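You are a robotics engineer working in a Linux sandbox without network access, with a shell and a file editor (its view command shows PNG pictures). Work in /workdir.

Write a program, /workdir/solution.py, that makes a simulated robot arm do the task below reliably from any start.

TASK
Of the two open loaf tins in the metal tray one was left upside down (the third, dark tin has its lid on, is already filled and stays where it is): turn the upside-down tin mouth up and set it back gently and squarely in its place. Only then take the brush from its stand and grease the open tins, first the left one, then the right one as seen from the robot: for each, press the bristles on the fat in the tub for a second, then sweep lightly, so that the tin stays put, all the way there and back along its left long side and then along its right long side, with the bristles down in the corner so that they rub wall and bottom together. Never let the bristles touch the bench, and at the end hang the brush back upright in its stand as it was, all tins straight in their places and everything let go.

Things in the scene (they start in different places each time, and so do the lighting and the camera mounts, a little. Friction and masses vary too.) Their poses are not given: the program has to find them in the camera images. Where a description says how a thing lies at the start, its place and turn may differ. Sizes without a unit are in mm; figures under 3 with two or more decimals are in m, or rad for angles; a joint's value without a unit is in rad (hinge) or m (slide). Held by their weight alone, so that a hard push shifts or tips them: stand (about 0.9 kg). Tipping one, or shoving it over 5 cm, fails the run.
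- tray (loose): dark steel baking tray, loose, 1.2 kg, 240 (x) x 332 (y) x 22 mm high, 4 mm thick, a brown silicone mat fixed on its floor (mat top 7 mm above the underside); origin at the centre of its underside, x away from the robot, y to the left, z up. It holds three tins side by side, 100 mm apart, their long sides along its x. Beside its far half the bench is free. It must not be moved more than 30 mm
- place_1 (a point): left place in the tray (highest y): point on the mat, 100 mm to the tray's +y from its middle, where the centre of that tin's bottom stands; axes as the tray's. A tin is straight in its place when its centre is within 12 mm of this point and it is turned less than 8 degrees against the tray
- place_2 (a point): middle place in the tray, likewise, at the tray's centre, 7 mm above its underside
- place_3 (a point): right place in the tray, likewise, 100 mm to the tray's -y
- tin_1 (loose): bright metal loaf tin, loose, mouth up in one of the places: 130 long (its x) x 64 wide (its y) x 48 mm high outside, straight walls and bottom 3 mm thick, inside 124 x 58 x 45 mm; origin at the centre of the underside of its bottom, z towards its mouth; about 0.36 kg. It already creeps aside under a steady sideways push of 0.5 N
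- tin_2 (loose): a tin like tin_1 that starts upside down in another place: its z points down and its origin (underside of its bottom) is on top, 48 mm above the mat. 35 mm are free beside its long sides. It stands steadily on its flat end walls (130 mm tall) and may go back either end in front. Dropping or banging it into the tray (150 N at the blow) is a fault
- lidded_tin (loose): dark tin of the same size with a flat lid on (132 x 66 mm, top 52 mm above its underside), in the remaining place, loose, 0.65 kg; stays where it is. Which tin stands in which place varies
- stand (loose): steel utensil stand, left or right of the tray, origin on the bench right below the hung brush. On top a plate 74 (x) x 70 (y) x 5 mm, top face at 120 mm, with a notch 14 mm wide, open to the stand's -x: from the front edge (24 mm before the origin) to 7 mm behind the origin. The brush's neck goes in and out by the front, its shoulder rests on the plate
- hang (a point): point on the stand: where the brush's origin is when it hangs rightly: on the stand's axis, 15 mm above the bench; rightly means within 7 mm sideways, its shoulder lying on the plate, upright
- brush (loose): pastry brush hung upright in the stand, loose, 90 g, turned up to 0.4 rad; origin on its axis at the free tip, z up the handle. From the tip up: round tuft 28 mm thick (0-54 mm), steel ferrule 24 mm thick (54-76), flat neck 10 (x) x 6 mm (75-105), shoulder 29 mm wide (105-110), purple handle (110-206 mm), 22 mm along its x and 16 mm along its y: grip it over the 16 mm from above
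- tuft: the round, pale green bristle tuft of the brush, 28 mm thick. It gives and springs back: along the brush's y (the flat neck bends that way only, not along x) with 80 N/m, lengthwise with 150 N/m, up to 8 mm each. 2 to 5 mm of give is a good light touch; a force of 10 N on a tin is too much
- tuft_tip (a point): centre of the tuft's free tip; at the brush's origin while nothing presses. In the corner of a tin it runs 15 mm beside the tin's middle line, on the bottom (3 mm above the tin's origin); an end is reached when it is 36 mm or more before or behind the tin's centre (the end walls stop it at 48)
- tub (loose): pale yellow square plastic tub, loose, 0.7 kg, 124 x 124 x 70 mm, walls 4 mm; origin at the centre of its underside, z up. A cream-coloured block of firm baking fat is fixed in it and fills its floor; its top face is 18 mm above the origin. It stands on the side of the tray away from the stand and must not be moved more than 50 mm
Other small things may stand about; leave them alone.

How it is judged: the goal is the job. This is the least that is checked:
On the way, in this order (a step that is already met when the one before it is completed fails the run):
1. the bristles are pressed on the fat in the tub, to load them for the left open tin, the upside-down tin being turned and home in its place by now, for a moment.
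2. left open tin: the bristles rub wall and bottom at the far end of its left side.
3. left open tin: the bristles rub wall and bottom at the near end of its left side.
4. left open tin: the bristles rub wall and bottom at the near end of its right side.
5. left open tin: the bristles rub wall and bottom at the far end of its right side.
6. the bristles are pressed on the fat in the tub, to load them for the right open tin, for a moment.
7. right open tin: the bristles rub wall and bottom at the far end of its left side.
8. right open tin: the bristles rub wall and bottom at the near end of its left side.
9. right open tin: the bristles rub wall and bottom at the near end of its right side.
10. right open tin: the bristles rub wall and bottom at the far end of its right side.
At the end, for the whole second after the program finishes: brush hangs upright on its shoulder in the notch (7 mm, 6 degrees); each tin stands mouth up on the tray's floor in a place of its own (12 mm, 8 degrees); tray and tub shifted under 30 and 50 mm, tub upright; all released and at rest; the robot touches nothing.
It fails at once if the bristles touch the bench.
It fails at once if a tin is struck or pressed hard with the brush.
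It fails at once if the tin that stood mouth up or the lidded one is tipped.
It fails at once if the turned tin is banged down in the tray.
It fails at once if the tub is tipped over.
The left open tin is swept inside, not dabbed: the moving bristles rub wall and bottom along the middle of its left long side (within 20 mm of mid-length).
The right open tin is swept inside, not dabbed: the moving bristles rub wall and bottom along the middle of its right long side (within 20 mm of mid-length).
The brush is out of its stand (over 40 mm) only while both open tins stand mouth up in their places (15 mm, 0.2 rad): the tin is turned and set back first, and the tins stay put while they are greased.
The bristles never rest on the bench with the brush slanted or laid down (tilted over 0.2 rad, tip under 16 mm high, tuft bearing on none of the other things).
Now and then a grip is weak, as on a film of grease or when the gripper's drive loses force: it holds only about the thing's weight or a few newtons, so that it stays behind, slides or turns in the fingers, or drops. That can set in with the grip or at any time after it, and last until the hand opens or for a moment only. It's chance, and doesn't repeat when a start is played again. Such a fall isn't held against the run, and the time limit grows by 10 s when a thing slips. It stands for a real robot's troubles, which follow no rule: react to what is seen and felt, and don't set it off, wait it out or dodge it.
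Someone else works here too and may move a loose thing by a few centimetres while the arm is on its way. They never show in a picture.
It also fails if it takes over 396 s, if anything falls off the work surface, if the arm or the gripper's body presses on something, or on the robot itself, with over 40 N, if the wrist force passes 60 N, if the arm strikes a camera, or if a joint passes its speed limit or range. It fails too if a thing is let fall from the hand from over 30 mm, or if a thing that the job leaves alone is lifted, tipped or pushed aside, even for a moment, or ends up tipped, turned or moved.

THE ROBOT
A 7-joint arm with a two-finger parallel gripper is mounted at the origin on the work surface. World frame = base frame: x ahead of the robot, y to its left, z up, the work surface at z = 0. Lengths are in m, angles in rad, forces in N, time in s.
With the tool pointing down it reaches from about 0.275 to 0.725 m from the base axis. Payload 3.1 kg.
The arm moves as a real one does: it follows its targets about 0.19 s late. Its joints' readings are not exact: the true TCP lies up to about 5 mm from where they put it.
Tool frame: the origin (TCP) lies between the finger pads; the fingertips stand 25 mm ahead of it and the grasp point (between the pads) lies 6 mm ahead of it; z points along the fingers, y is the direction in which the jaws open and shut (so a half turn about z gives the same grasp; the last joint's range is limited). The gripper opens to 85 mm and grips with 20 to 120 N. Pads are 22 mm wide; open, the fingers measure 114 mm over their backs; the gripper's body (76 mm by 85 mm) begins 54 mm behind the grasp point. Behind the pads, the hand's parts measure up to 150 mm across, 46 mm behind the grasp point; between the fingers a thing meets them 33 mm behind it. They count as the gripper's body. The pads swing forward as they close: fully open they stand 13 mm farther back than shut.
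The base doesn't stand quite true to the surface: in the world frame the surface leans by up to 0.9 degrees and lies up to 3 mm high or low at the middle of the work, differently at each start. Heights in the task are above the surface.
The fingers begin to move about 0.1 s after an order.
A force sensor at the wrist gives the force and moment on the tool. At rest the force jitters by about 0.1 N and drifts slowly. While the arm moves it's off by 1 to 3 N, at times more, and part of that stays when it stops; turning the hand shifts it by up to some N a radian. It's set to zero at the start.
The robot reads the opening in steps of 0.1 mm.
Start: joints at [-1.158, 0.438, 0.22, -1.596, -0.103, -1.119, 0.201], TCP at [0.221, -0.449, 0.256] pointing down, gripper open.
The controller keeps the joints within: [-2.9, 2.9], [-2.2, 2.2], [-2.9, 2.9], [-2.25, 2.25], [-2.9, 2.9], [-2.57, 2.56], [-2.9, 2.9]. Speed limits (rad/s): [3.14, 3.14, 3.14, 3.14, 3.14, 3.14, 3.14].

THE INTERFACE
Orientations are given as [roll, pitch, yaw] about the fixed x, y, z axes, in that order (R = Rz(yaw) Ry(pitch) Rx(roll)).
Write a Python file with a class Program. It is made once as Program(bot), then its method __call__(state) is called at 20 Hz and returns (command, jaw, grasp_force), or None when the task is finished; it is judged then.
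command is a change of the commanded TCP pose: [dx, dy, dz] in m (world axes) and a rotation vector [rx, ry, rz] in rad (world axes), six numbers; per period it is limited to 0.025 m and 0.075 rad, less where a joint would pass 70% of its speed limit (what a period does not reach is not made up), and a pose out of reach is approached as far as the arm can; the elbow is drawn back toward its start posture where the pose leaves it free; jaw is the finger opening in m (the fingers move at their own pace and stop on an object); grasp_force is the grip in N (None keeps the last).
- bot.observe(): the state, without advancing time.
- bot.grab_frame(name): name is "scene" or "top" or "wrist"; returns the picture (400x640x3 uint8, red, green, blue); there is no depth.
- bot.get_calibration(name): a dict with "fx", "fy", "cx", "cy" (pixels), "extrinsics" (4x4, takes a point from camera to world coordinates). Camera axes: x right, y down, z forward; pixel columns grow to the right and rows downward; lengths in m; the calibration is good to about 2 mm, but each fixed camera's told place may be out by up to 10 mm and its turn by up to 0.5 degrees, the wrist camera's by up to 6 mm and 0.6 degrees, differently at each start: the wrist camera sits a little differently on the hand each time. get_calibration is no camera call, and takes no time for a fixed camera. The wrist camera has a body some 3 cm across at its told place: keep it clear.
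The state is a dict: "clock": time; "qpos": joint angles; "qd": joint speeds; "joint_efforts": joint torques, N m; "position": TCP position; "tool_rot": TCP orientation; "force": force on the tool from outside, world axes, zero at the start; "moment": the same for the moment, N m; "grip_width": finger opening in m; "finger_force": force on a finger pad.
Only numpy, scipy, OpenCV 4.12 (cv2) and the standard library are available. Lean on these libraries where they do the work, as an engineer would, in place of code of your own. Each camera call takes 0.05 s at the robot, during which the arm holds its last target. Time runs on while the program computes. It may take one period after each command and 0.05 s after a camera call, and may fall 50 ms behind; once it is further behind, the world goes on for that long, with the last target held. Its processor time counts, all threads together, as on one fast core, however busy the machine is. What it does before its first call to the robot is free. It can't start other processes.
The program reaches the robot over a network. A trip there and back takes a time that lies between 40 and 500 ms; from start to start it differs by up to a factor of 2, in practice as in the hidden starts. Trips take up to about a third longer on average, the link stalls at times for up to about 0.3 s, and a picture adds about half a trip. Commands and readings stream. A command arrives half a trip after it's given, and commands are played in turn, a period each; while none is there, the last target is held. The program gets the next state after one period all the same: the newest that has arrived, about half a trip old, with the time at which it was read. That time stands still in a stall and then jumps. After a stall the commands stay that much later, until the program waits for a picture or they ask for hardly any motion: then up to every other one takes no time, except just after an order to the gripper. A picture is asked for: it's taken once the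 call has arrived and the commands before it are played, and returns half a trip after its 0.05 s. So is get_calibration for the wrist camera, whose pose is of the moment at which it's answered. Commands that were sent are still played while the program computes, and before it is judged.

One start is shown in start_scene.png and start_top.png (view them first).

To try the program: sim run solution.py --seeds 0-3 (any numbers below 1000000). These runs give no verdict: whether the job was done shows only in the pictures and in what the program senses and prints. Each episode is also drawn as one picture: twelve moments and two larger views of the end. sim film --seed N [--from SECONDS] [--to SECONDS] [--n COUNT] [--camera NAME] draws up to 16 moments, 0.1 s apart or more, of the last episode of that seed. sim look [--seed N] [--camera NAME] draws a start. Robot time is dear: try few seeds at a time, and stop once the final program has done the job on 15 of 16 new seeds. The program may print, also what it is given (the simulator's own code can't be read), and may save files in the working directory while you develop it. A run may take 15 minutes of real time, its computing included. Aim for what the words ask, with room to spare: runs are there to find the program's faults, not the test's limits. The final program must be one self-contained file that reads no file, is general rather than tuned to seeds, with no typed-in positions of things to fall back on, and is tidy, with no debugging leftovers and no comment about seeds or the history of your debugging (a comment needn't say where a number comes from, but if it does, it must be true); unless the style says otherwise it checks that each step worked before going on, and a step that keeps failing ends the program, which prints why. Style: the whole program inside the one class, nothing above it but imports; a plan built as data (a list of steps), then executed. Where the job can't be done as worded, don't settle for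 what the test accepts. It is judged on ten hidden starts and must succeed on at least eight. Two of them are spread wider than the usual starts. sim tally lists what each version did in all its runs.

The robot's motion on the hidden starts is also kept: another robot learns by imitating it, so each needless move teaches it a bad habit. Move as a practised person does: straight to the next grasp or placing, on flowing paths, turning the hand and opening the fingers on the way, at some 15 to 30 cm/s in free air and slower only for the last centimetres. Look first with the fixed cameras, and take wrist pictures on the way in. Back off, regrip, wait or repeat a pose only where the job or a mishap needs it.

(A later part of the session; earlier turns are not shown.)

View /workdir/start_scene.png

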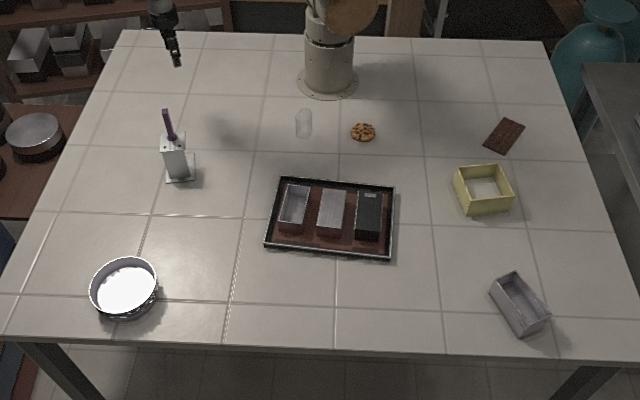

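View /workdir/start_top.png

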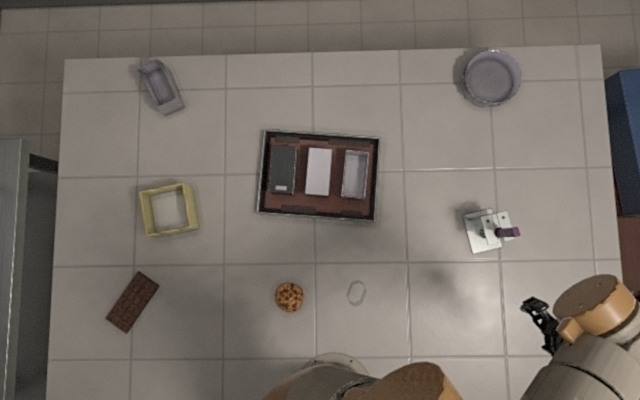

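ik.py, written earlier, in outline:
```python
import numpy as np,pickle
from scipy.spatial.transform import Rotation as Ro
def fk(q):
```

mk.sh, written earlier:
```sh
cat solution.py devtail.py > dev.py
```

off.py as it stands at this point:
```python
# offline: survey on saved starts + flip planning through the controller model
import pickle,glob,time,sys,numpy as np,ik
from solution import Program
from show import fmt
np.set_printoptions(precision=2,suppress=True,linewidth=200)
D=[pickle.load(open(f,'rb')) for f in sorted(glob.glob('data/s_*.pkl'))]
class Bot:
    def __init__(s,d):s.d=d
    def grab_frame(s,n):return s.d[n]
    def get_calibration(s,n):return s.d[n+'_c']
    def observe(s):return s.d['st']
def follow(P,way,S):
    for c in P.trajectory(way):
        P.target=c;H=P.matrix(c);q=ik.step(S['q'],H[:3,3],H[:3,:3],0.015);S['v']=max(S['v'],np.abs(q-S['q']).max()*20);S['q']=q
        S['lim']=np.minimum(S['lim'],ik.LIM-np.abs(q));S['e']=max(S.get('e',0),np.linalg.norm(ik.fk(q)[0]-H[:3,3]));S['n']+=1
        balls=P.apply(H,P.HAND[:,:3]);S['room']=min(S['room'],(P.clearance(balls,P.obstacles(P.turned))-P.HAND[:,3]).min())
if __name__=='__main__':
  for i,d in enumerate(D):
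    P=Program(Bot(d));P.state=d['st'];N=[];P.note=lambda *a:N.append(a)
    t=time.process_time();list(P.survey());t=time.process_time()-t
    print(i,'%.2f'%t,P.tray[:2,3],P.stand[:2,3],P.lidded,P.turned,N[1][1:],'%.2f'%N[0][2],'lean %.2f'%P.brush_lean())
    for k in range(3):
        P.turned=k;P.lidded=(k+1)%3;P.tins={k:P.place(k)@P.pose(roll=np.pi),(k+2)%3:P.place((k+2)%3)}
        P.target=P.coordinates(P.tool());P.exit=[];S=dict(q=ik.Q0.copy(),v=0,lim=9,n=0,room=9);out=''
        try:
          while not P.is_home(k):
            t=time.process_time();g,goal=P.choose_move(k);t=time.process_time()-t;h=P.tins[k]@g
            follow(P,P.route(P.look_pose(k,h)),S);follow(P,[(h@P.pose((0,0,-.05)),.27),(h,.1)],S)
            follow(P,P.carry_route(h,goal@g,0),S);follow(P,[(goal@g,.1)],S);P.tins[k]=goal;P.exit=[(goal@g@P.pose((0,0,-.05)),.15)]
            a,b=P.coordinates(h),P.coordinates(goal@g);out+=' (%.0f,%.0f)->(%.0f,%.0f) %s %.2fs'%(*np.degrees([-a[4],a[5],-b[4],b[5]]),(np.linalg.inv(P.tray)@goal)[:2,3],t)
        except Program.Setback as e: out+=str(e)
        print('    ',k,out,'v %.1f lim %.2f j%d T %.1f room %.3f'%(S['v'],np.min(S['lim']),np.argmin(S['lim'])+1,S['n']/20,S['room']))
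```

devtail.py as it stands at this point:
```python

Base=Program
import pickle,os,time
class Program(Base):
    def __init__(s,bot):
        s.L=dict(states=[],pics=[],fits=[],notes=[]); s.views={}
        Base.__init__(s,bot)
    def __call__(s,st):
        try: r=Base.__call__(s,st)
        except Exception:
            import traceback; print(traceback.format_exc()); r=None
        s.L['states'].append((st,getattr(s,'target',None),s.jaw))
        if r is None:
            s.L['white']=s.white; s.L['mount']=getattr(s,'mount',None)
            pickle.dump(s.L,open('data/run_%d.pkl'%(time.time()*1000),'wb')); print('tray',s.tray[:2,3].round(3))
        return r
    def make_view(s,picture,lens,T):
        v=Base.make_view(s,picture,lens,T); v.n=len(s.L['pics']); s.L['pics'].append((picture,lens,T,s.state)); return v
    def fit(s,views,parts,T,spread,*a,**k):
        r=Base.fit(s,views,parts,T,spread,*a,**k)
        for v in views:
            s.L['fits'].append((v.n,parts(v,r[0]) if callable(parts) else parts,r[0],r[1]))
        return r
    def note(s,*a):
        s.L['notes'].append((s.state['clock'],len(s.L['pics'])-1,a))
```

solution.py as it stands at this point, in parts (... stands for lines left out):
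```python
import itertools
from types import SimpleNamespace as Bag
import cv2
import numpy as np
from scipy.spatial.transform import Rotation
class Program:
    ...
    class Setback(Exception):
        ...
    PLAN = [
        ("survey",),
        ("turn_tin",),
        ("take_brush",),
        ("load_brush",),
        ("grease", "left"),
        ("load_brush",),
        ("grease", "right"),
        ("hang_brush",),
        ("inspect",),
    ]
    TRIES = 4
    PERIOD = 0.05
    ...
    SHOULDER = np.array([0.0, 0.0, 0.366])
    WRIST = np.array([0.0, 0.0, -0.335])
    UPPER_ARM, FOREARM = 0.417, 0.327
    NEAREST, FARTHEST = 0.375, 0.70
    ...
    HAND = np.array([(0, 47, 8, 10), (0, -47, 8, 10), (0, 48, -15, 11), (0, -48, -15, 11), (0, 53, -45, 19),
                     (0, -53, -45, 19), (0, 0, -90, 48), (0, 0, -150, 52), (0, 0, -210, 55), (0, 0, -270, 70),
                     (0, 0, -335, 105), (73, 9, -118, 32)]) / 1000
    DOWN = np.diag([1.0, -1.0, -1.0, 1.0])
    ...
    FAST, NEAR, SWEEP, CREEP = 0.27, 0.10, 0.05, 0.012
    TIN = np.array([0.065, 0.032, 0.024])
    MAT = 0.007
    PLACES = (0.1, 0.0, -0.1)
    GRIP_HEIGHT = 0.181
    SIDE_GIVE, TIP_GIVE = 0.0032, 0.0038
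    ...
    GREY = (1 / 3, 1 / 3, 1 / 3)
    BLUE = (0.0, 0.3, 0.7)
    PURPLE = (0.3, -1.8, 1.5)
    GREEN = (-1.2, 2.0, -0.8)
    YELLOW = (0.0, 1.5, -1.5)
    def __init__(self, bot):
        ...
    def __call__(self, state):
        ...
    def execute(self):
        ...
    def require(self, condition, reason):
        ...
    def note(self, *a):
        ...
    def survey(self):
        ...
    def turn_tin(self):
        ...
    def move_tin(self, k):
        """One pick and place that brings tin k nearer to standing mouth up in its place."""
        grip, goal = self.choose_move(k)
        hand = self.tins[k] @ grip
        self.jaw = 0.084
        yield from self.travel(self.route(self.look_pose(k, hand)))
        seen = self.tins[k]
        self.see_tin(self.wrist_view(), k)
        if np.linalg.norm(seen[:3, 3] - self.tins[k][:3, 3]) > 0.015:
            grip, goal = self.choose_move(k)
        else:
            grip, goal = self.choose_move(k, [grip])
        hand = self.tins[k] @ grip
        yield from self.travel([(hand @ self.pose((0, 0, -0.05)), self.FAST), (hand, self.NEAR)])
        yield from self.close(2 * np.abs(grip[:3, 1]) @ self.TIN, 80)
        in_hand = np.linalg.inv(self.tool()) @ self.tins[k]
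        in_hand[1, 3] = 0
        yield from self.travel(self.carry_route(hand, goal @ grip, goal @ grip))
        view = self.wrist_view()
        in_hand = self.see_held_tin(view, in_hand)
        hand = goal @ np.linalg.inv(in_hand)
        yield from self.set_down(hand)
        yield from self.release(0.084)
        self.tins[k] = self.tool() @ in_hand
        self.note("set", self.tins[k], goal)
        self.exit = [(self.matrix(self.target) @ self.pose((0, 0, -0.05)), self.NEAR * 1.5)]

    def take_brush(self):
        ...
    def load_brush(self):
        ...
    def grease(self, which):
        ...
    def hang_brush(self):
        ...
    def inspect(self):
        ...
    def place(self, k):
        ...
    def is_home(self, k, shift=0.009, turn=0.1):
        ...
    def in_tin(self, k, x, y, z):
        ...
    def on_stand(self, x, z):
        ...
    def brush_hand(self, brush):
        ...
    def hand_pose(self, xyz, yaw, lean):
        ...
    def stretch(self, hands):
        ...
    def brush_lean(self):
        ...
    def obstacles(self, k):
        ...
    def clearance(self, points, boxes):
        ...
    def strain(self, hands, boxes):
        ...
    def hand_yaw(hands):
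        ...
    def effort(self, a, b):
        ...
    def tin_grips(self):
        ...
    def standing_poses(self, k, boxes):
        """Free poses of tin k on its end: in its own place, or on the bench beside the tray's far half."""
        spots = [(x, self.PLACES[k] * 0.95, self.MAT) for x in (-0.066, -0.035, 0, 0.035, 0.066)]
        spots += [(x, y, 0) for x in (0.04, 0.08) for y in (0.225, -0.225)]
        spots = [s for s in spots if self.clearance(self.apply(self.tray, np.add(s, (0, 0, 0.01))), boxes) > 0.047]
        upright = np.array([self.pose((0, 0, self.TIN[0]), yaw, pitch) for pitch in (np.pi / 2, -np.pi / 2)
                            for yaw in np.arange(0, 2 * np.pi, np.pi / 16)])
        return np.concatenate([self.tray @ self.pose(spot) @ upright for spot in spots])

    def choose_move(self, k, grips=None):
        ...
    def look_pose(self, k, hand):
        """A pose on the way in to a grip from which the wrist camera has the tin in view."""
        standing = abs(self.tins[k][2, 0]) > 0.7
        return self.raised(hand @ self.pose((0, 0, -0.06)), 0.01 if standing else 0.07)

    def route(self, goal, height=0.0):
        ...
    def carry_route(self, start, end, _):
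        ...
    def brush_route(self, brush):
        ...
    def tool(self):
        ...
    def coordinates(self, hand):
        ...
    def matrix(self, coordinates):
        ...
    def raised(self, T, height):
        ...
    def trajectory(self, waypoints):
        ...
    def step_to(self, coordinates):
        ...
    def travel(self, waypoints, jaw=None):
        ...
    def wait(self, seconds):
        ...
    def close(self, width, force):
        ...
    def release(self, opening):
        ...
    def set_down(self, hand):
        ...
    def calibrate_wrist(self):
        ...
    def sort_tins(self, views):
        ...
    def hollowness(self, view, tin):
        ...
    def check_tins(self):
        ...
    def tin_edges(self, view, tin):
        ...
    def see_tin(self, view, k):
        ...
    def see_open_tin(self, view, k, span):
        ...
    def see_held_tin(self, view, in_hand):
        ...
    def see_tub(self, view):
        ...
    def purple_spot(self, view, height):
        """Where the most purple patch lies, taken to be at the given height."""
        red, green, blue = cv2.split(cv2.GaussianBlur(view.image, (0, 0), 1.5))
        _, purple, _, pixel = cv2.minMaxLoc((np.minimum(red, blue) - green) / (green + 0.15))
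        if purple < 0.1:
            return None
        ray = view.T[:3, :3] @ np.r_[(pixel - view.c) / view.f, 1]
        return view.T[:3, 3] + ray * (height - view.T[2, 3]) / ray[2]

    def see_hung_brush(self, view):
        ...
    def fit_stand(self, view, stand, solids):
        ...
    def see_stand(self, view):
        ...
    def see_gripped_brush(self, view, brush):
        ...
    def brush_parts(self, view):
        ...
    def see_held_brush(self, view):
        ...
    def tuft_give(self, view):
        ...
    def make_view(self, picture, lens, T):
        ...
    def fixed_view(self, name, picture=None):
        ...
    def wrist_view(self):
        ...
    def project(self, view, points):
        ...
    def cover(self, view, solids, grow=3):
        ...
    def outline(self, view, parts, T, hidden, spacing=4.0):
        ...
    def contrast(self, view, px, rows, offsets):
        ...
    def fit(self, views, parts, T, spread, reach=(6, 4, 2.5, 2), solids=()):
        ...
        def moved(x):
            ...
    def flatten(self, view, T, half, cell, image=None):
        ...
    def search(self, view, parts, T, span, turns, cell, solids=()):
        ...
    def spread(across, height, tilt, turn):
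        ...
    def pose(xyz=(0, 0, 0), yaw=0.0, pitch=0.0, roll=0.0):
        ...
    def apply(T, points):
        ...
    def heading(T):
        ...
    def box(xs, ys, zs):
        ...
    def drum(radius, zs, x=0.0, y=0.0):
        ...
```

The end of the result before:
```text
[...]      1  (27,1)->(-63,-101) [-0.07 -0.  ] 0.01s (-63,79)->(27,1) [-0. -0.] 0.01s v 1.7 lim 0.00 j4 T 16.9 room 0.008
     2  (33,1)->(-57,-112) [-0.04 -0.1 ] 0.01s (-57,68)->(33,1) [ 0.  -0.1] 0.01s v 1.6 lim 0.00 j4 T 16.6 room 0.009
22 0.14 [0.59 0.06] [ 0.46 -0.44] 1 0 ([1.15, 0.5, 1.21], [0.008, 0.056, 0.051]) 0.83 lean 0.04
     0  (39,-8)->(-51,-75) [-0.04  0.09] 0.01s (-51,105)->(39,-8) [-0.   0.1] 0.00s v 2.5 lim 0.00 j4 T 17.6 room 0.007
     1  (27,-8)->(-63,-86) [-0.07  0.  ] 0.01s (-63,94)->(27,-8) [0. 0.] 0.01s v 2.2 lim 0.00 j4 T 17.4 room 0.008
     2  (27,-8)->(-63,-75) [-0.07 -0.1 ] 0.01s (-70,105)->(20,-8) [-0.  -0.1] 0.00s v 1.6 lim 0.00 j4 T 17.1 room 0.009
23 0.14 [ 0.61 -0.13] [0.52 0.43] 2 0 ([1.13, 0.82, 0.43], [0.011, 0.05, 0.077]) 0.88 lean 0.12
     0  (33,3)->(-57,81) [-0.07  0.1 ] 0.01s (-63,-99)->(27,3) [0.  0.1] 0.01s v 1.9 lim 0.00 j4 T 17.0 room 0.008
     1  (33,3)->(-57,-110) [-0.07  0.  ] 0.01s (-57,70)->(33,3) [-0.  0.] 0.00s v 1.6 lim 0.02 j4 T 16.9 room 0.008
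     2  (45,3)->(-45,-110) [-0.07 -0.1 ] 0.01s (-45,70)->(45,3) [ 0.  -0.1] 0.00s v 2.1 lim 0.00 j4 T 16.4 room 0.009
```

```bash
cd /workdir; cat > t6.py <<'E'
from ik import *
np.set_printoptions(precision=3,suppress=True,linewidth=200)
log,pics=pickle.load(open('data/p2.pkl','rb'))
A=[];b=[];T=[]
for i in range(3,len(log)-3):
    s0,s1=log[i-3][0],log[i+3][0]
    if s1['clock']-s0['clock']>0.35 or s1['clock']-s0['clock']<0.25: continue
    if any(abs(log[i][0]['clock']-p['st2']['clock']-0.3)<0.6 for p in pics):continue
    q=log[i][0]['qpos'];n=np.linalg.svd(fk(q)[2])[2][-1];n*=np.sign(n[2])
    A.append(n*(Q0-q));b.append(n@(s1['qpos']-s0['qpos'])/(s1['clock']-s0['clock']));T.append(s0['clock'])
A=np.array(A);b=np.array(b);x=np.linalg.lstsq(A,b,rcond=None)[0];print(x,np.std(b),np.std(A@x-b))
print(np.c_[T,b,A@x][::12])
E
python3 t6.py
```

```text
[-0.169  1.505  0.432  0.249 -0.206  1.029 -0.499] 0.12916431051265187 0.05277142099173319
[[ 1.475 -0.043 -0.066]
 [ 2.075 -0.084 -0.122]
 [ 2.675 -0.078 -0.112]
 [ 5.083 -0.039 -0.084]
 [ 7.45  -0.049 -0.077]
 [ 8.05  -0.034 -0.053]
 [ 8.65  -0.048 -0.045]
 [11.017  0.387  0.3  ]
 [13.375 -0.079 -0.133]
 [13.975  0.119  0.088]
 [14.575  0.059  0.06 ]
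 [15.175 -0.007  0.009]
 [15.775 -0.014  0.006]
 [18.183  0.076  0.122]
 [18.783  0.154  0.149]
 [19.383  0.158  0.11 ]
 [21.8    0.121  0.12 ]
 [22.4    0.167  0.202]
 [23.     0.198  0.177]
 [23.6    0.159  0.14 ]
 [26.008 -0.03  -0.003]
 [26.608 -0.143 -0.101]
 [27.508 -0.151 -0.113]]
```

```bash
cd /workdir; python3 - <<'E'
s=open('solution.py').read()
def rep(a,b):
    global s
    assert a in s,a
    s=s.replace(a,b)
rep("[(hand @ self.pose((0, 0, -0.05)), self.FAST), (hand, self.NEAR)]","[(self.raised(hand, 0.04), self.FAST), (hand, self.NEAR)]")
rep("self.exit = [(self.matrix(self.target) @ self.pose((0, 0, -0.05)), self.NEAR * 1.5)]","self.exit = [(self.raised(self.matrix(self.target), 0.06), 0.18)]")
rep("return self.raised(hand @ self.pose((0, 0, -0.06)), 0.01 if standing else 0.07)","return self.raised(hand @ self.pose((0, 0, -0.035)), 0.055) if standing else self.raised(hand, 0.11)")
rep("if purple < 0.1:","if purple < 0.07:")
rep('''        spots += [(x, y, 0) for x in (0.04, 0.08) for y in (0.225, -0.225)]
''','''        spots += [(x, y, 0) for x in (-0.06, 0, 0.06) for y in (0.225, -0.225)]
        spots += [(-0.175, y, 0) for y in (-0.15, -0.075, 0, 0.075, 0.15)] if self.tray[0, 3] > 0.57 else []
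''')
open('solution.py','w').write(s)
s=open('off.py').read()
rep("h@P.pose((0,0,-.05)),.27","P.raised(h,.04),.27");rep("(goal@g@P.pose((0,0,-.05)),.15)","(P.raised(goal@g,.06),.18)")
open('off.py','w').write(s)
E
OMP_NUM_THREADS=1 python3 off.py | grep '^  ' | cut -c1-160; sh mk.sh; sim run dev.py --seeds 0; python3 show.py -1
```

```text
     0  (33,-9)->(-57,-88) [-0.07  0.1 ] 0.02s (-57,92)->(33,-9) [0.  0.1] 0.00s v 2.3 lim 0.01 j4 T 17.3 room 0.008
     1  (33,-9)->(-57,-88) [-0.17  0.08] 0.02s (-63,92)->(27,-9) [0. 0.] 0.00s v 1.9 lim 0.05 j4 T 16.9 room 0.008
     2  (27,-9)->(-63,-122) [-0.17 -0.15] 0.02s (-63,58)->(27,-9) [ 0.  -0.1] 0.00s v 1.6 lim 0.14 j4 T 16.9 room 0.009
     0  (27,8)->(-63,-70) [-0.03  0.09] 0.01s (-70,110)->(20,8) [0.  0.1] 0.00s v 1.7 lim 0.00 j4 T 17.6 room 0.008
     1  (27,8)->(-63,110) [-0.07  0.  ] 0.01s (-63,-70)->(27,8) [0. 0.] 0.00s v 2.0 lim 0.00 j4 T 17.2 room 0.008
     2  (33,8)->(-57,87) [ 0.  -0.1] 0.02s (-57,-93)->(33,8) [ 0.  -0.1] 0.00s v 2.0 lim 0.05 j4 T 17.6 room 0.002
     0  (45,-8)->(-45,116) [-0.18  0.  ] 0.02s (-45,-64)->(45,-8) [-0.   0.1] 0.00s v 2.7 lim 0.00 j4 T 17.8 room 0.006
     1  (45,-8)->(-45,-86) [-0.07  0.  ] 0.02s (-45,94)->(45,-8) [0. 0.] 0.00s v 2.0 lim 0.03 j4 T 17.3 room 0.006
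     2  (39,-8)->(-51,82) [-0.07 -0.1 ] 0.02s (-51,-98)->(39,-8) [-0.  -0.1] 0.00s v 2.4 lim 0.11 j4 T 17.0 room 0.009
     0  (39,1)->(-51,-77) [-0.07  0.1 ] 0.02s (-51,103)->(39,1) [0.  0.1] 0.00s v 2.3 lim 0.00 j4 T 17.5 room 0.007
     1  (39,1)->(-51,-89) [-0.07 -0.  ] 0.02s (-51,91)->(39,1) [-0. -0.] 0.00s v 2.3 lim 0.00 j4 T 17.2 room 0.007
     2  (39,1)->(-51,-100) [-0.07 -0.1 ] 0.02s (-51,80)->(39,1) [ 0.  -0.1] 0.00s v 1.7 lim 0.07 j4 T 17.1 room 0.009
     0  (45,-8)->(-45,-87) [-0.07  0.09] 0.02s (-51,93)->(39,-8) [0.  0.1] 0.00s v 2.1 lim 0.02 j4 T 17.3 room 0.006
     1  (39,-8)->(-51,-109) [-0.17 -0.  ] 0.02s (-51,71)->(39,-8) [ 0. -0.] 0.01s v 1.8 lim 0.09 j4 T 16.9 room 0.007
     2  (39,-8)->(-51,-109) [-0.17 -0.08] 0.02s (-51,71)->(39,-8) [ 0.  -0.1] 0.01s v 1.6 lim 0.15 j4 T 16.6 room 0.009
     0  (20,-4)->(-70,-106) [-0.07  0.1 ] 0.01s (-70,74)->(20,-4) [0.  0.1] 0.00s v 1.6 lim 0.00 j4 T 17.2 room 0.008
     1  (20,-4)->(-70,-106) [-0.07  0.  ] 0.01s (-70,74)->(20,-4) [-0.  0.] 0.00s v 1.6 lim 0.05 j4 T 16.9 room 0.003
     2  (27,-4)->(-63,63) [-0.07 -0.09] 0.01s (-70,-117)->(20,-4) [-0.  -0.1] 0.01s v 1.6 lim 0.03 j4 T 16.7 room 0.009
     0  (27,-2)->(-63,77) [ 0.06 -0.22] 0.01s (-63,-103)->(27,-2) [0.  0.1] 0.01s v 2.8 lim 0.00 j4 T 18.1 room 0.008
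     1  (-20,-2)->(70,-103) [ 0.   -0.22] 0.01s (70,77)->(-20,-2) [-0.  0.] 0.00s v 2.1 lim 0.02 j4 T 18.4 room 0.008
     2  (-20,-2)->(70,88) [ 0.04 -0.1 ] 0.01s (70,-92)->(-20,-2) [ 0.  -0.1] 0.01s v 2.0 lim 0.13 j4 T 18.0 room 0.003
     0 there is no room to stand the tin on its end v 0.0 lim 9.00 j1 T 0.0 room 9.000
     1  (20,-5)->(-70,-84) [-0.04 -0.  ] 0.01s (-70,96)->(20,-5) [ 0. -0.] 0.01s v 1.6 lim 0.03 j4 T 17.2 room 0.000
     2 there is no room to stand the tin on its end v 0.0 lim 9.00 j1 T 0.0 room 9.000
     0  (20,5)->(-70,-85) [-0.17  0.07] 0.01s (-70,95)->(20,5) [-0.   0.1] 0.00s v 1.8 lim 0.00 j4 T 17.6 room 0.008
     1  (20,5)->(-70,-85) [-0.17  0.07] 0.01s (-70,95)->(20,5) [ 0. -0.] 0.01s v 1.5 lim 0.04 j4 T 17.3 room 0.008
     2  (27,5)->(-63,-96) [ 0.  -0.1] 0.01s (-63,84)->(27,5) [-0.  -0.1] 0.00s v 1.7 lim 0.05 j4 T 17.1 room 0.009
     0  (39,5)->(-51,106) [-0.07  0.09] 0.02s (-51,-74)->(39,5) [0.  0.1] 0.01s v 3.2 lim 0.00 j4 T 17.7 room 0.007
     1  (33,5)->(-57,-85) [-0.07 -0.  ] 0.02s (-57,95)->(33,5) [-0.  0.] 0.00s v 2.1 lim 0.00 j4 T 17.4 room 0.008
     2  (33,5)->(-57,-85) [-0.07 -0.09] 0.02s (-57,95)->(33,5) [-0.  -0.1] 0.00s v 1.8 lim 0.04 j4 T 17.1 room 0.009
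     0  (-27,-9)->(63,-87) [0.04 0.1 ] 0.01s (57,93)->(-33,-9) [-0.   0.1] 0.00s v 2.3 lim 0.04 j4 T 17.3 room 0.008
     1  (-27,-9)->(63,59) [0. 0.] 0.01s (63,-121)->(-27,-9) [0. 0.] 0.00s v 5.0 lim 0.00 j4 T 17.1 room 0.008
     2  (-27,-9)->(63,59) [ 0.   -0.09] 0.01s (63,-121)->(-27,-9) [ 0.  -0.1] 0.00s v 3.4 lim 0.00 j4 T 16.8 room 0.009
     0  (39,-6)->(-51,84) [-0.18  0.  ] 0.02s (-57,-96)->(33,-6) [-0.   0.1] 0.00s v 2.0 lim 0.00 j4 T 17.7 room 0.007
     1  (45,-6)->(-45,-85) [-0.07  0.  ] 0.02s (-45,95)->(45,-6) [-0.  0.] 0.00s v 2.1 lim 0.01 j4 T 17.4 room 0.006
     2  (39,-6)->(-51,-96) [-0.07 -0.09] 0.02s (-51,84)->(39,-6) [-0.  -0.1] 0.00s v 1.8 lim 0.09 j4 T 17.1 room 0.009
     0  (45,-6)->(-45,95) [-0.07  0.09] 0.02s (-45,-85)->(45,-6) [0.  0.1] 0.00s v 6.7 lim 0.00 j4 T 17.7 room 0.006
     1  (45,-6)->(-45,-96) [-0.07 -0.  ] 0.02s (-45,84)->(45,-6) [0. 0.] 0.01s v 2.9 lim 0.06 j4 T 17.1 room 0.006
     2  (45,-6)->(-45,-107) [-0.07 -0.09] 0.02s (-45,73)->(45,-6) [ 0.  -0.1] 0.00s v 1.8 lim 0.15 j4 T 17.3 room 0.009
     0  (45,-5)->(-45,119) [-0.17  0.07] 0.02s (-45,-61)->(45,-5) [0.  0.1] 0.00s v 2.8 lim 0.00 j4 T 17.7 room 0.006
     1  (39,-5)->(-51,108) [-0.17  0.  ] 0.02s (-51,-72)->(39,-5) [-0. -0.] 0.00s v 2.3 lim 0.03 j4 T 17.3 room 0.007
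     2  (39,-5)->(-51,-95) [-0.07 -0.1 ] 0.02s (-51,85)->(39,-5) [ 0.  -0.1] 0.00s v 1.8 lim 0.09 j4 T 16.9 room 0.009
     0  (39,7)->(-51,97) [-0.07  0.09] 0.02s (-57,-83)->(33,7) [0.  0.1] 0.00s v 2.6 lim 0.00 j4 T 17.5 room 0.007
     1  (33,7)->(-57,-83) [-0.07 -0.  ] 0.02s (-57,97)->(33,7) [ 0. -0.] 0.00s v 1.8 lim 0.01 j4 T 17.3 room 0.008
     2  (39,7)->(-51,86) [-0.07 -0.1 ] 0.02s (-51,-94)->(39,7) [ 0.  -0.1] 0.00s v 2.2 lim 0.05 j4 T 16.9 room 0.009
     0  (27,-8)->(-63,-87) [0.  0.1] 0.01s (-63,93)->(27,-8) [0.  0.1] 0.00s v 2.2 lim 0.00 j4 T 18.0 room 0.008
     1  (20,-8)->(-70,-98) [-0.03  0.  ] 0.01s (-70,82)->(20,-8) [0. 0.] 0.00s v 1.6 lim 0.00 j4 T 17.2 room 0.001
     2  (20,-8)->(-70,-121) [-0.06 -0.22] 0.01s (-70,59)->(20,-8) [ 0.  -0.1] 0.00s v 1.6 lim 0.04 j4 T 16.9 room 0.010
     0  (33,-3)->(-57,-59) [-0.17  0.07] 0.02s (-57,121)->(33,-3) [0.  0.1] 0.00s v 2.3 lim 0.00 j4 T 17.7 room 0.008
     1  (33,-3)->(-57,-93) [-0.04  0.  ] 0.02s (-57,87)->(33,-3) [0. 0.] 0.00s v 1.9 lim 0.02 j4 T 17.1 room 0.008
     2  (33,-3)->(-57,-104) [-0.07 -0.09] 0.02s (-57,76)->(33,-3) [ 0.  -0.1] 0.00s v 1.7 lim 0.08 j4 T 16.9 room 0.009
     0  (33,-3)->(-57,-82) [-0.03  0.1 ] 0.02s (-57,98)->(33,-3) [0.  0.1] 0.00s v 2.3 lim 0.00 j4 T 17.6 room 0.008
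     1  (33,-3)->(-57,-93) [-0.07  0.  ] 0.02s (-63,87)->(27,-3) [0. 0.] 0.01s v 1.8 lim 0.00 j4 T 17.2 room 0.008
     2  (33,-3)->(-57,76) [-0.07 -0.1 ] 0.02s (-63,-104)->(27,-3) [ 0.  -0.1] 0.00s v 1.9 lim 0.05 j4 T 16.9 room 0.009
     0  (45,-8)->(-45,-53) [-0.17 -0.  ] 0.02s (-45,127)->(45,-8) [0.  0.1] 0.00s v 2.6 lim 0.00 j4 T 18.1 room 0.006
     1  (45,-8)->(-45,-75) [-0.07 -0.  ] 0.02s (-45,105)->(45,-8) [ 0. -0.] 0.00s v 2.3 lim 0.00 j4 T 17.6 room 0.006
     2  (39,-8)->(-51,-87) [-0.07 -0.1 ] 0.02s (-51,93)->(39,-8) [ 0.  -0.1] 0.00s v 2.1 lim 0.03 j4 T 17.2 room 0.009
     0  (-20,-8)->(70,-98) [0.04 0.1 ] 0.01s (70,82)->(-20,-8) [-0.   0.1] 0.00s v 2.6 lim 0.00 j4 T 17.9 room 0.008
     1  (-20,-8)->(70,82) [0.04 0.  ] 0.01s (70,-98)->(-20,-8) [ 0. -0.] 0.00s v 2.2 lim 0.05 j4 T 17.4 room 0.008
     2  (-20,-8)->(70,-109) [ 0.04 -0.1 ] 0.01s (70,71)->(-20,-8) [ 0.  -0.1] 0.00s v 2.1 lim 0.07 j4 T 17.2 room 0.010
     0  (-20,-8)->(70,105) [0.   0.23] 0.01s (70,-75)->(-20,-8) [0.  0.1] 0.00s v 2.1 lim 0.00 j4 T 17.9 room 0.008
     1  (-20,-8)->(70,60) [-0.04 -0.  ] 0.01s (70,-120)->(-20,-8) [ 0. -0.] 0.00s v 6.1 lim 0.00 j4 T 17.6 room 0.008
     2  (-20,-8)->(70,-120) [-0.07 -0.1 ] 0.01s (70,60)->(-20,-8) [ 0.  -0.1] 0.00s v 4.0 lim 0.00 j4 T 17.4 room 0.010
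     0  (20,1)->(-70,-78) [-0.18  0.07] 0.01s (-70,102)->(20,1) [0.  0.1] 0.00s v 1.7 lim 0.06 j4 T 17.2 room 0.008
     1  (27,1)->(-63,-101) [-0.07 -0.  ] 0.01s (-63,79)->(27,1) [-0. -0.] 0.00s v 1.7 lim 0.05 j4 T 16.9 room 0.008
     2  (33,1)->(-57,-112) [-0.04 -0.1 ] 0.02s (-57,68)->(33,1) [ 0.  -0.1] 0.00s v 1.6 lim 0.05 j4 T 16.6 room 0.009
     0  (39,-8)->(-51,-75) [-0.04  0.09] 0.03s (-51,105)->(39,-8) [-0.   0.1] 0.01s v 2.5 lim 0.00 j4 T 17.6 room 0.007
     1  (27,-8)->(-63,-86) [-0.07  0.  ] 0.02s (-63,94)->(27,-8) [0. 0.] 0.00s v 2.2 lim 0.00 j4 T 17.3 room 0.008
     2  (20,-8)->(-70,-75) [-0.18 -0.  ] 0.01s (-70,105)->(20,-8) [-0.  -0.1] 0.00s v 1.5 lim 0.09 j4 T 17.2 room 0.010
     0  (33,3)->(-57,81) [-0.07  0.1 ] 0.01s (-63,-99)->(27,3) [0.  0.1] 0.01s v 1.9 lim 0.02 j4 T 17.0 room 0.008
     1  (33,3)->(-57,-110) [-0.07  0.  ] 0.02s (-57,70)->(33,3) [-0.  0.] 0.01s v 1.6 lim 0.09 j4 T 16.9 room 0.008
     2  (45,3)->(-45,-110) [-0.07 -0.1 ] 0.02s (-45,70)->(45,3) [ 0.  -0.1] 0.00s v 1.7 lim 0.00 j4 T 16.5 room 0.009
seed 0: stopped at 44.79 s: the force at the wrist passed 60 N (44.79 s, 1.14 s of it while the program computed)
  peaks (forces smoothed over 0.04 s; joint_speed as a share of its limit): {'wrist_N': 60.43, 'joint_speed': 0.48}
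seed 0 drawn, picture: /workdir/pics/film_26_0.png
1 run
Traceback (most recent call last):
  File "/workdir/show.py", line 21, in <module>
    L=load(int(sys.argv[1]))
  File "/workdir/show.py", line 3, in load
    def load(i): return pickle.load(open(sorted(glob.glob('data/run_*.pkl'))[i],'rb'))
                                         ~~~~~~~~~~~~~~~~~~~~~~~~~~~~~~~~~~~^^^
IndexError: list index out of range
```

View /workdir/pics/film_26_0.png

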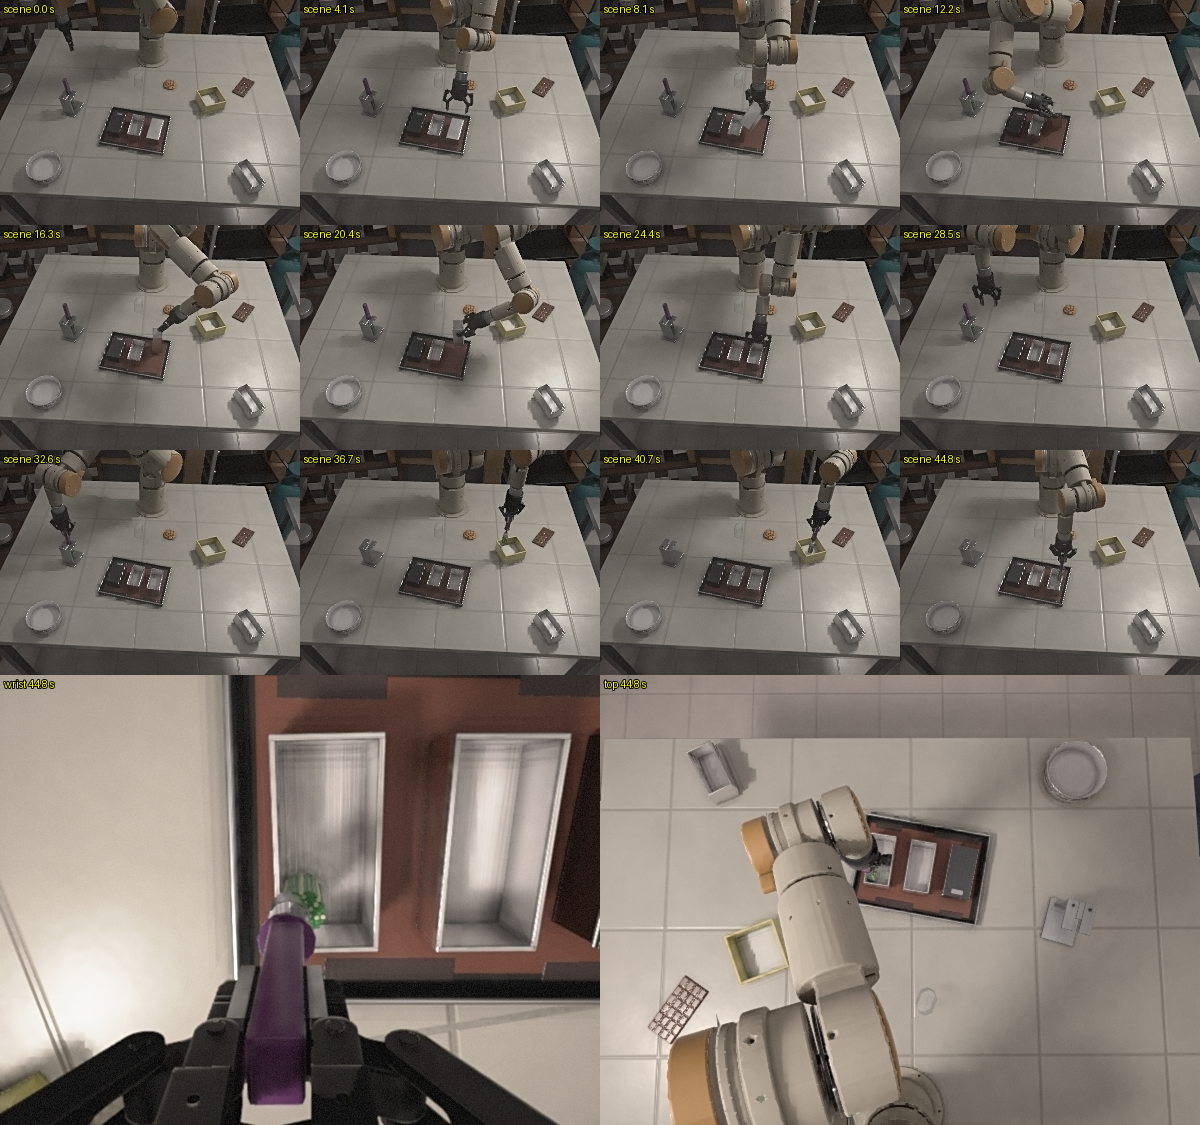

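```bash
cd /workdir; cat > devtail.py <<'E'

Base=Program
import pickle,os,time
class Program(Base):
    def __init__(s,bot):
        s.F=open('data/run_%d.pkl'%(time.time()*1000),'wb'); s.n=0
        Base.__init__(s,bot)
    def put(s,k,v): pickle.dump((k,v),s.F); s.F.flush()
    def __call__(s,st):
        try: r=Base.__call__(s,st)
        except Exception:
            import traceback; print(traceback.format_exc()); r=None
        s.put('states',(st,getattr(s,'target',None),s.jaw))
        return r
    def make_view(s,picture,lens,T):
        v=Base.make_view(s,picture,lens,T); v.n=s.n; s.n+=1; s.put('pics',(picture,lens,T,s.state)); s.put('white',s.white); return v
    def fit(s,views,parts,T,spread,*a,**k):
        r=Base.fit(s,views,parts,T,spread,*a,**k)
        for v in views:
            s.put('fits',(v.n,parts(v,r[0]) if callable(parts) else parts,r[0],r[1]))
        return r
    def note(s,*a):
        s.put('notes',(s.state['clock'],s.n-1,a))
E
python3 - <<'E'
s=open('show.py').read()
a=s.index('def load');b=s.index('def fmt')
s=s[:a]+'''def load(i):
    f=open(sorted(glob.glob('data/run_*.pkl'))[i],'rb');L=dict(states=[],pics=[],fits=[],notes=[],white=[])
    while True:
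        try:k,v=pickle.load(f)
        except Exception:return L
        L[k].append(v)
'''+s[b:]
open('show.py','w').write(s)
E
sh mk.sh; sim run dev.py --seeds 0; python3 show.py -1; python3 show.py -1 2-13
```

View /workdir/pics/m0.png

```text
seed 0: stopped at 44.87 s: the force at the wrist passed 60 N (44.87 s, 1.24 s of it while the program computed)
  peaks (forces smoothed over 0.04 s; joint_speed as a share of its limit): {'wrist_N': 60.08, 'joint_speed': 0.48}
seed 0 drawn, picture: /workdir/pics/film_27_0.png
1 run
0.7 #1 mount [-3.9 2.5 -1.5|0.0 -0.0 -0.1] 0.852
0.7 #1 sort [1.1, 0.9, 0.45] [0.008, 0.03, 0.062]
0.7 #1 survey [611.6 -53.6 -0.6|0.0 0.0 -9.3] [406.7 345.5 0.0|0.0 0.0 22.3] [468.1 -430.4 0.0|0.0 0.0 0.0] 2 0
4.2 #1 lag [5.8 5.5 -4.7|-0.1 0.2 0.2] 0.132
4.2 #2 tray [603.2 -56.9 -0.9|-0.0 0.0 -9.0] 0.410 1.000
4.2 #2 tin 0 [621.6 41.5 33.2|-0.0 0.0 -10.6] 0.651 1.000
6.3 #2 closed 0.063 90.507
10.0 #2 lag [-0.4 0.0 3.2|0.1 -0.2 -0.3] 0.090
10.0 #3 held [1.2 0.1 -0.2|0.7 -0.2 -0.1] 0.960
13.0 #3 set [552.3 50.1 67.0|-25.4 89.7 66.9] [552.9 47.2 71.1|128.3 90.0 -139.4]
17.5 #3 lag [1.7 -0.2 -0.9|0.1 -0.2 -0.1] 0.123
17.5 #4 standing [554.3 44.9 67.8|10.2 89.7 102.6] [552.3 50.1 67.0|-25.4 89.7 66.9] 0.770
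19.3 #4 closed 0.063 90.376
22.9 #4 lag [0.2 -2.3 0.3|0.2 -0.2 -0.1] 0.027
22.9 #5 held [-6.5 -0.7 4.7|0.1 0.1 -0.5] 0.949
26.0 #5 set [620.6 44.7 27.5|0.0 -0.1 -8.8] [618.9 41.8 30.1|-0.0 0.0 -9.0]
29.1 #6 check 0 [-0.8 4.6 0.1|0.0 -0.0 2.7] 0.878 0.969 0.033
29.1 #6 check 1 [0.2 1.6 0.1|-0.0 -0.0 0.4] 0.930 1.000 0.034
30.0 #6 lag [-0.4 -2.3 1.6|0.1 -0.2 -0.2] 0.002
30.0 #7 brush [459.2 -423.8 7.7|0.0 -0.0 -7.6] 0.836 0.788
30.0 #7 screws [459.2 -423.0 -3.8|0.0 -0.0 -16.5] 1.000
30.0 #7 plate [459.3 -423.1 -3.5|-0.0 -0.0 -16.5] 0.960
30.0 #7 stand [459.3 -423.1 -3.5|-0.0 -0.0 -16.5] 0.838
30.0 #7 brush [461.1 -423.8 11.5|0.0 -0.0 -9.5] 0.677
32.3 #7 closed 0.015 62.120
32.6 #7 lag [-1.1 -2.3 2.4|0.1 -0.3 -0.2] 0.016
32.6 #8 screws [460.1 -423.5 -1.4|-0.0 0.0 -16.4] 0.975
32.6 #8 plate [460.0 -423.4 -2.0|0.0 -0.0 -16.4] 0.979
32.6 #8 gripped [1.9 2.7 183.1|179.9 0.3 0.2] [1.9 0.0 183.1|180.0 0.3 0.0]
32.6 #8 parts [-2.5 0.2 -0.0|-0.0 -0.0 -0.0] 0.905 [0.0 -0.0 -0.0|0.0 0.0 0.0] 0.000
37.3 #8 lag [0.8 -0.7 0.9|-0.0 -0.1 -0.1] 0.054
37.3 #9 parts [-2.8 0.3 -0.0|-0.0 -0.0 -0.0] 0.810 [-2.1 0.5 -0.0|-0.0 0.0 0.0] 0.250
37.3 #9 tub [397.2 344.0 11.5|0.0 -0.1 20.3] 0.562 0.899
39.9 #9 lag [0.5 -2.3 1.6|0.1 -0.2 -0.2] 0.023
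39.9 #10 parts [-0.6 -0.5 -0.0|0.0 -0.0 -0.0] 0.714 [0.0 -0.3 0.0|-0.0 0.0 0.0] 0.619
39.9 #10 fat [0.0 -0.3 0.0|-0.0 0.0 0.0] [-0.0 2.5 11.6|0.1 0.2 0.1]
43.0 #10 lag [-0.8 -3.2 1.0|0.1 -0.1 -0.3] 0.026
43.0 #11 parts [-0.3 -0.4 -0.0|0.0 -0.0 -0.0] 0.810 [-0.3 -0.1 0.0|-0.0 0.0 0.0] 0.810
43.0 #11 tin 0 [629.3 52.3 18.8|0.0 -0.1 -10.2] 0.530 0.804
```

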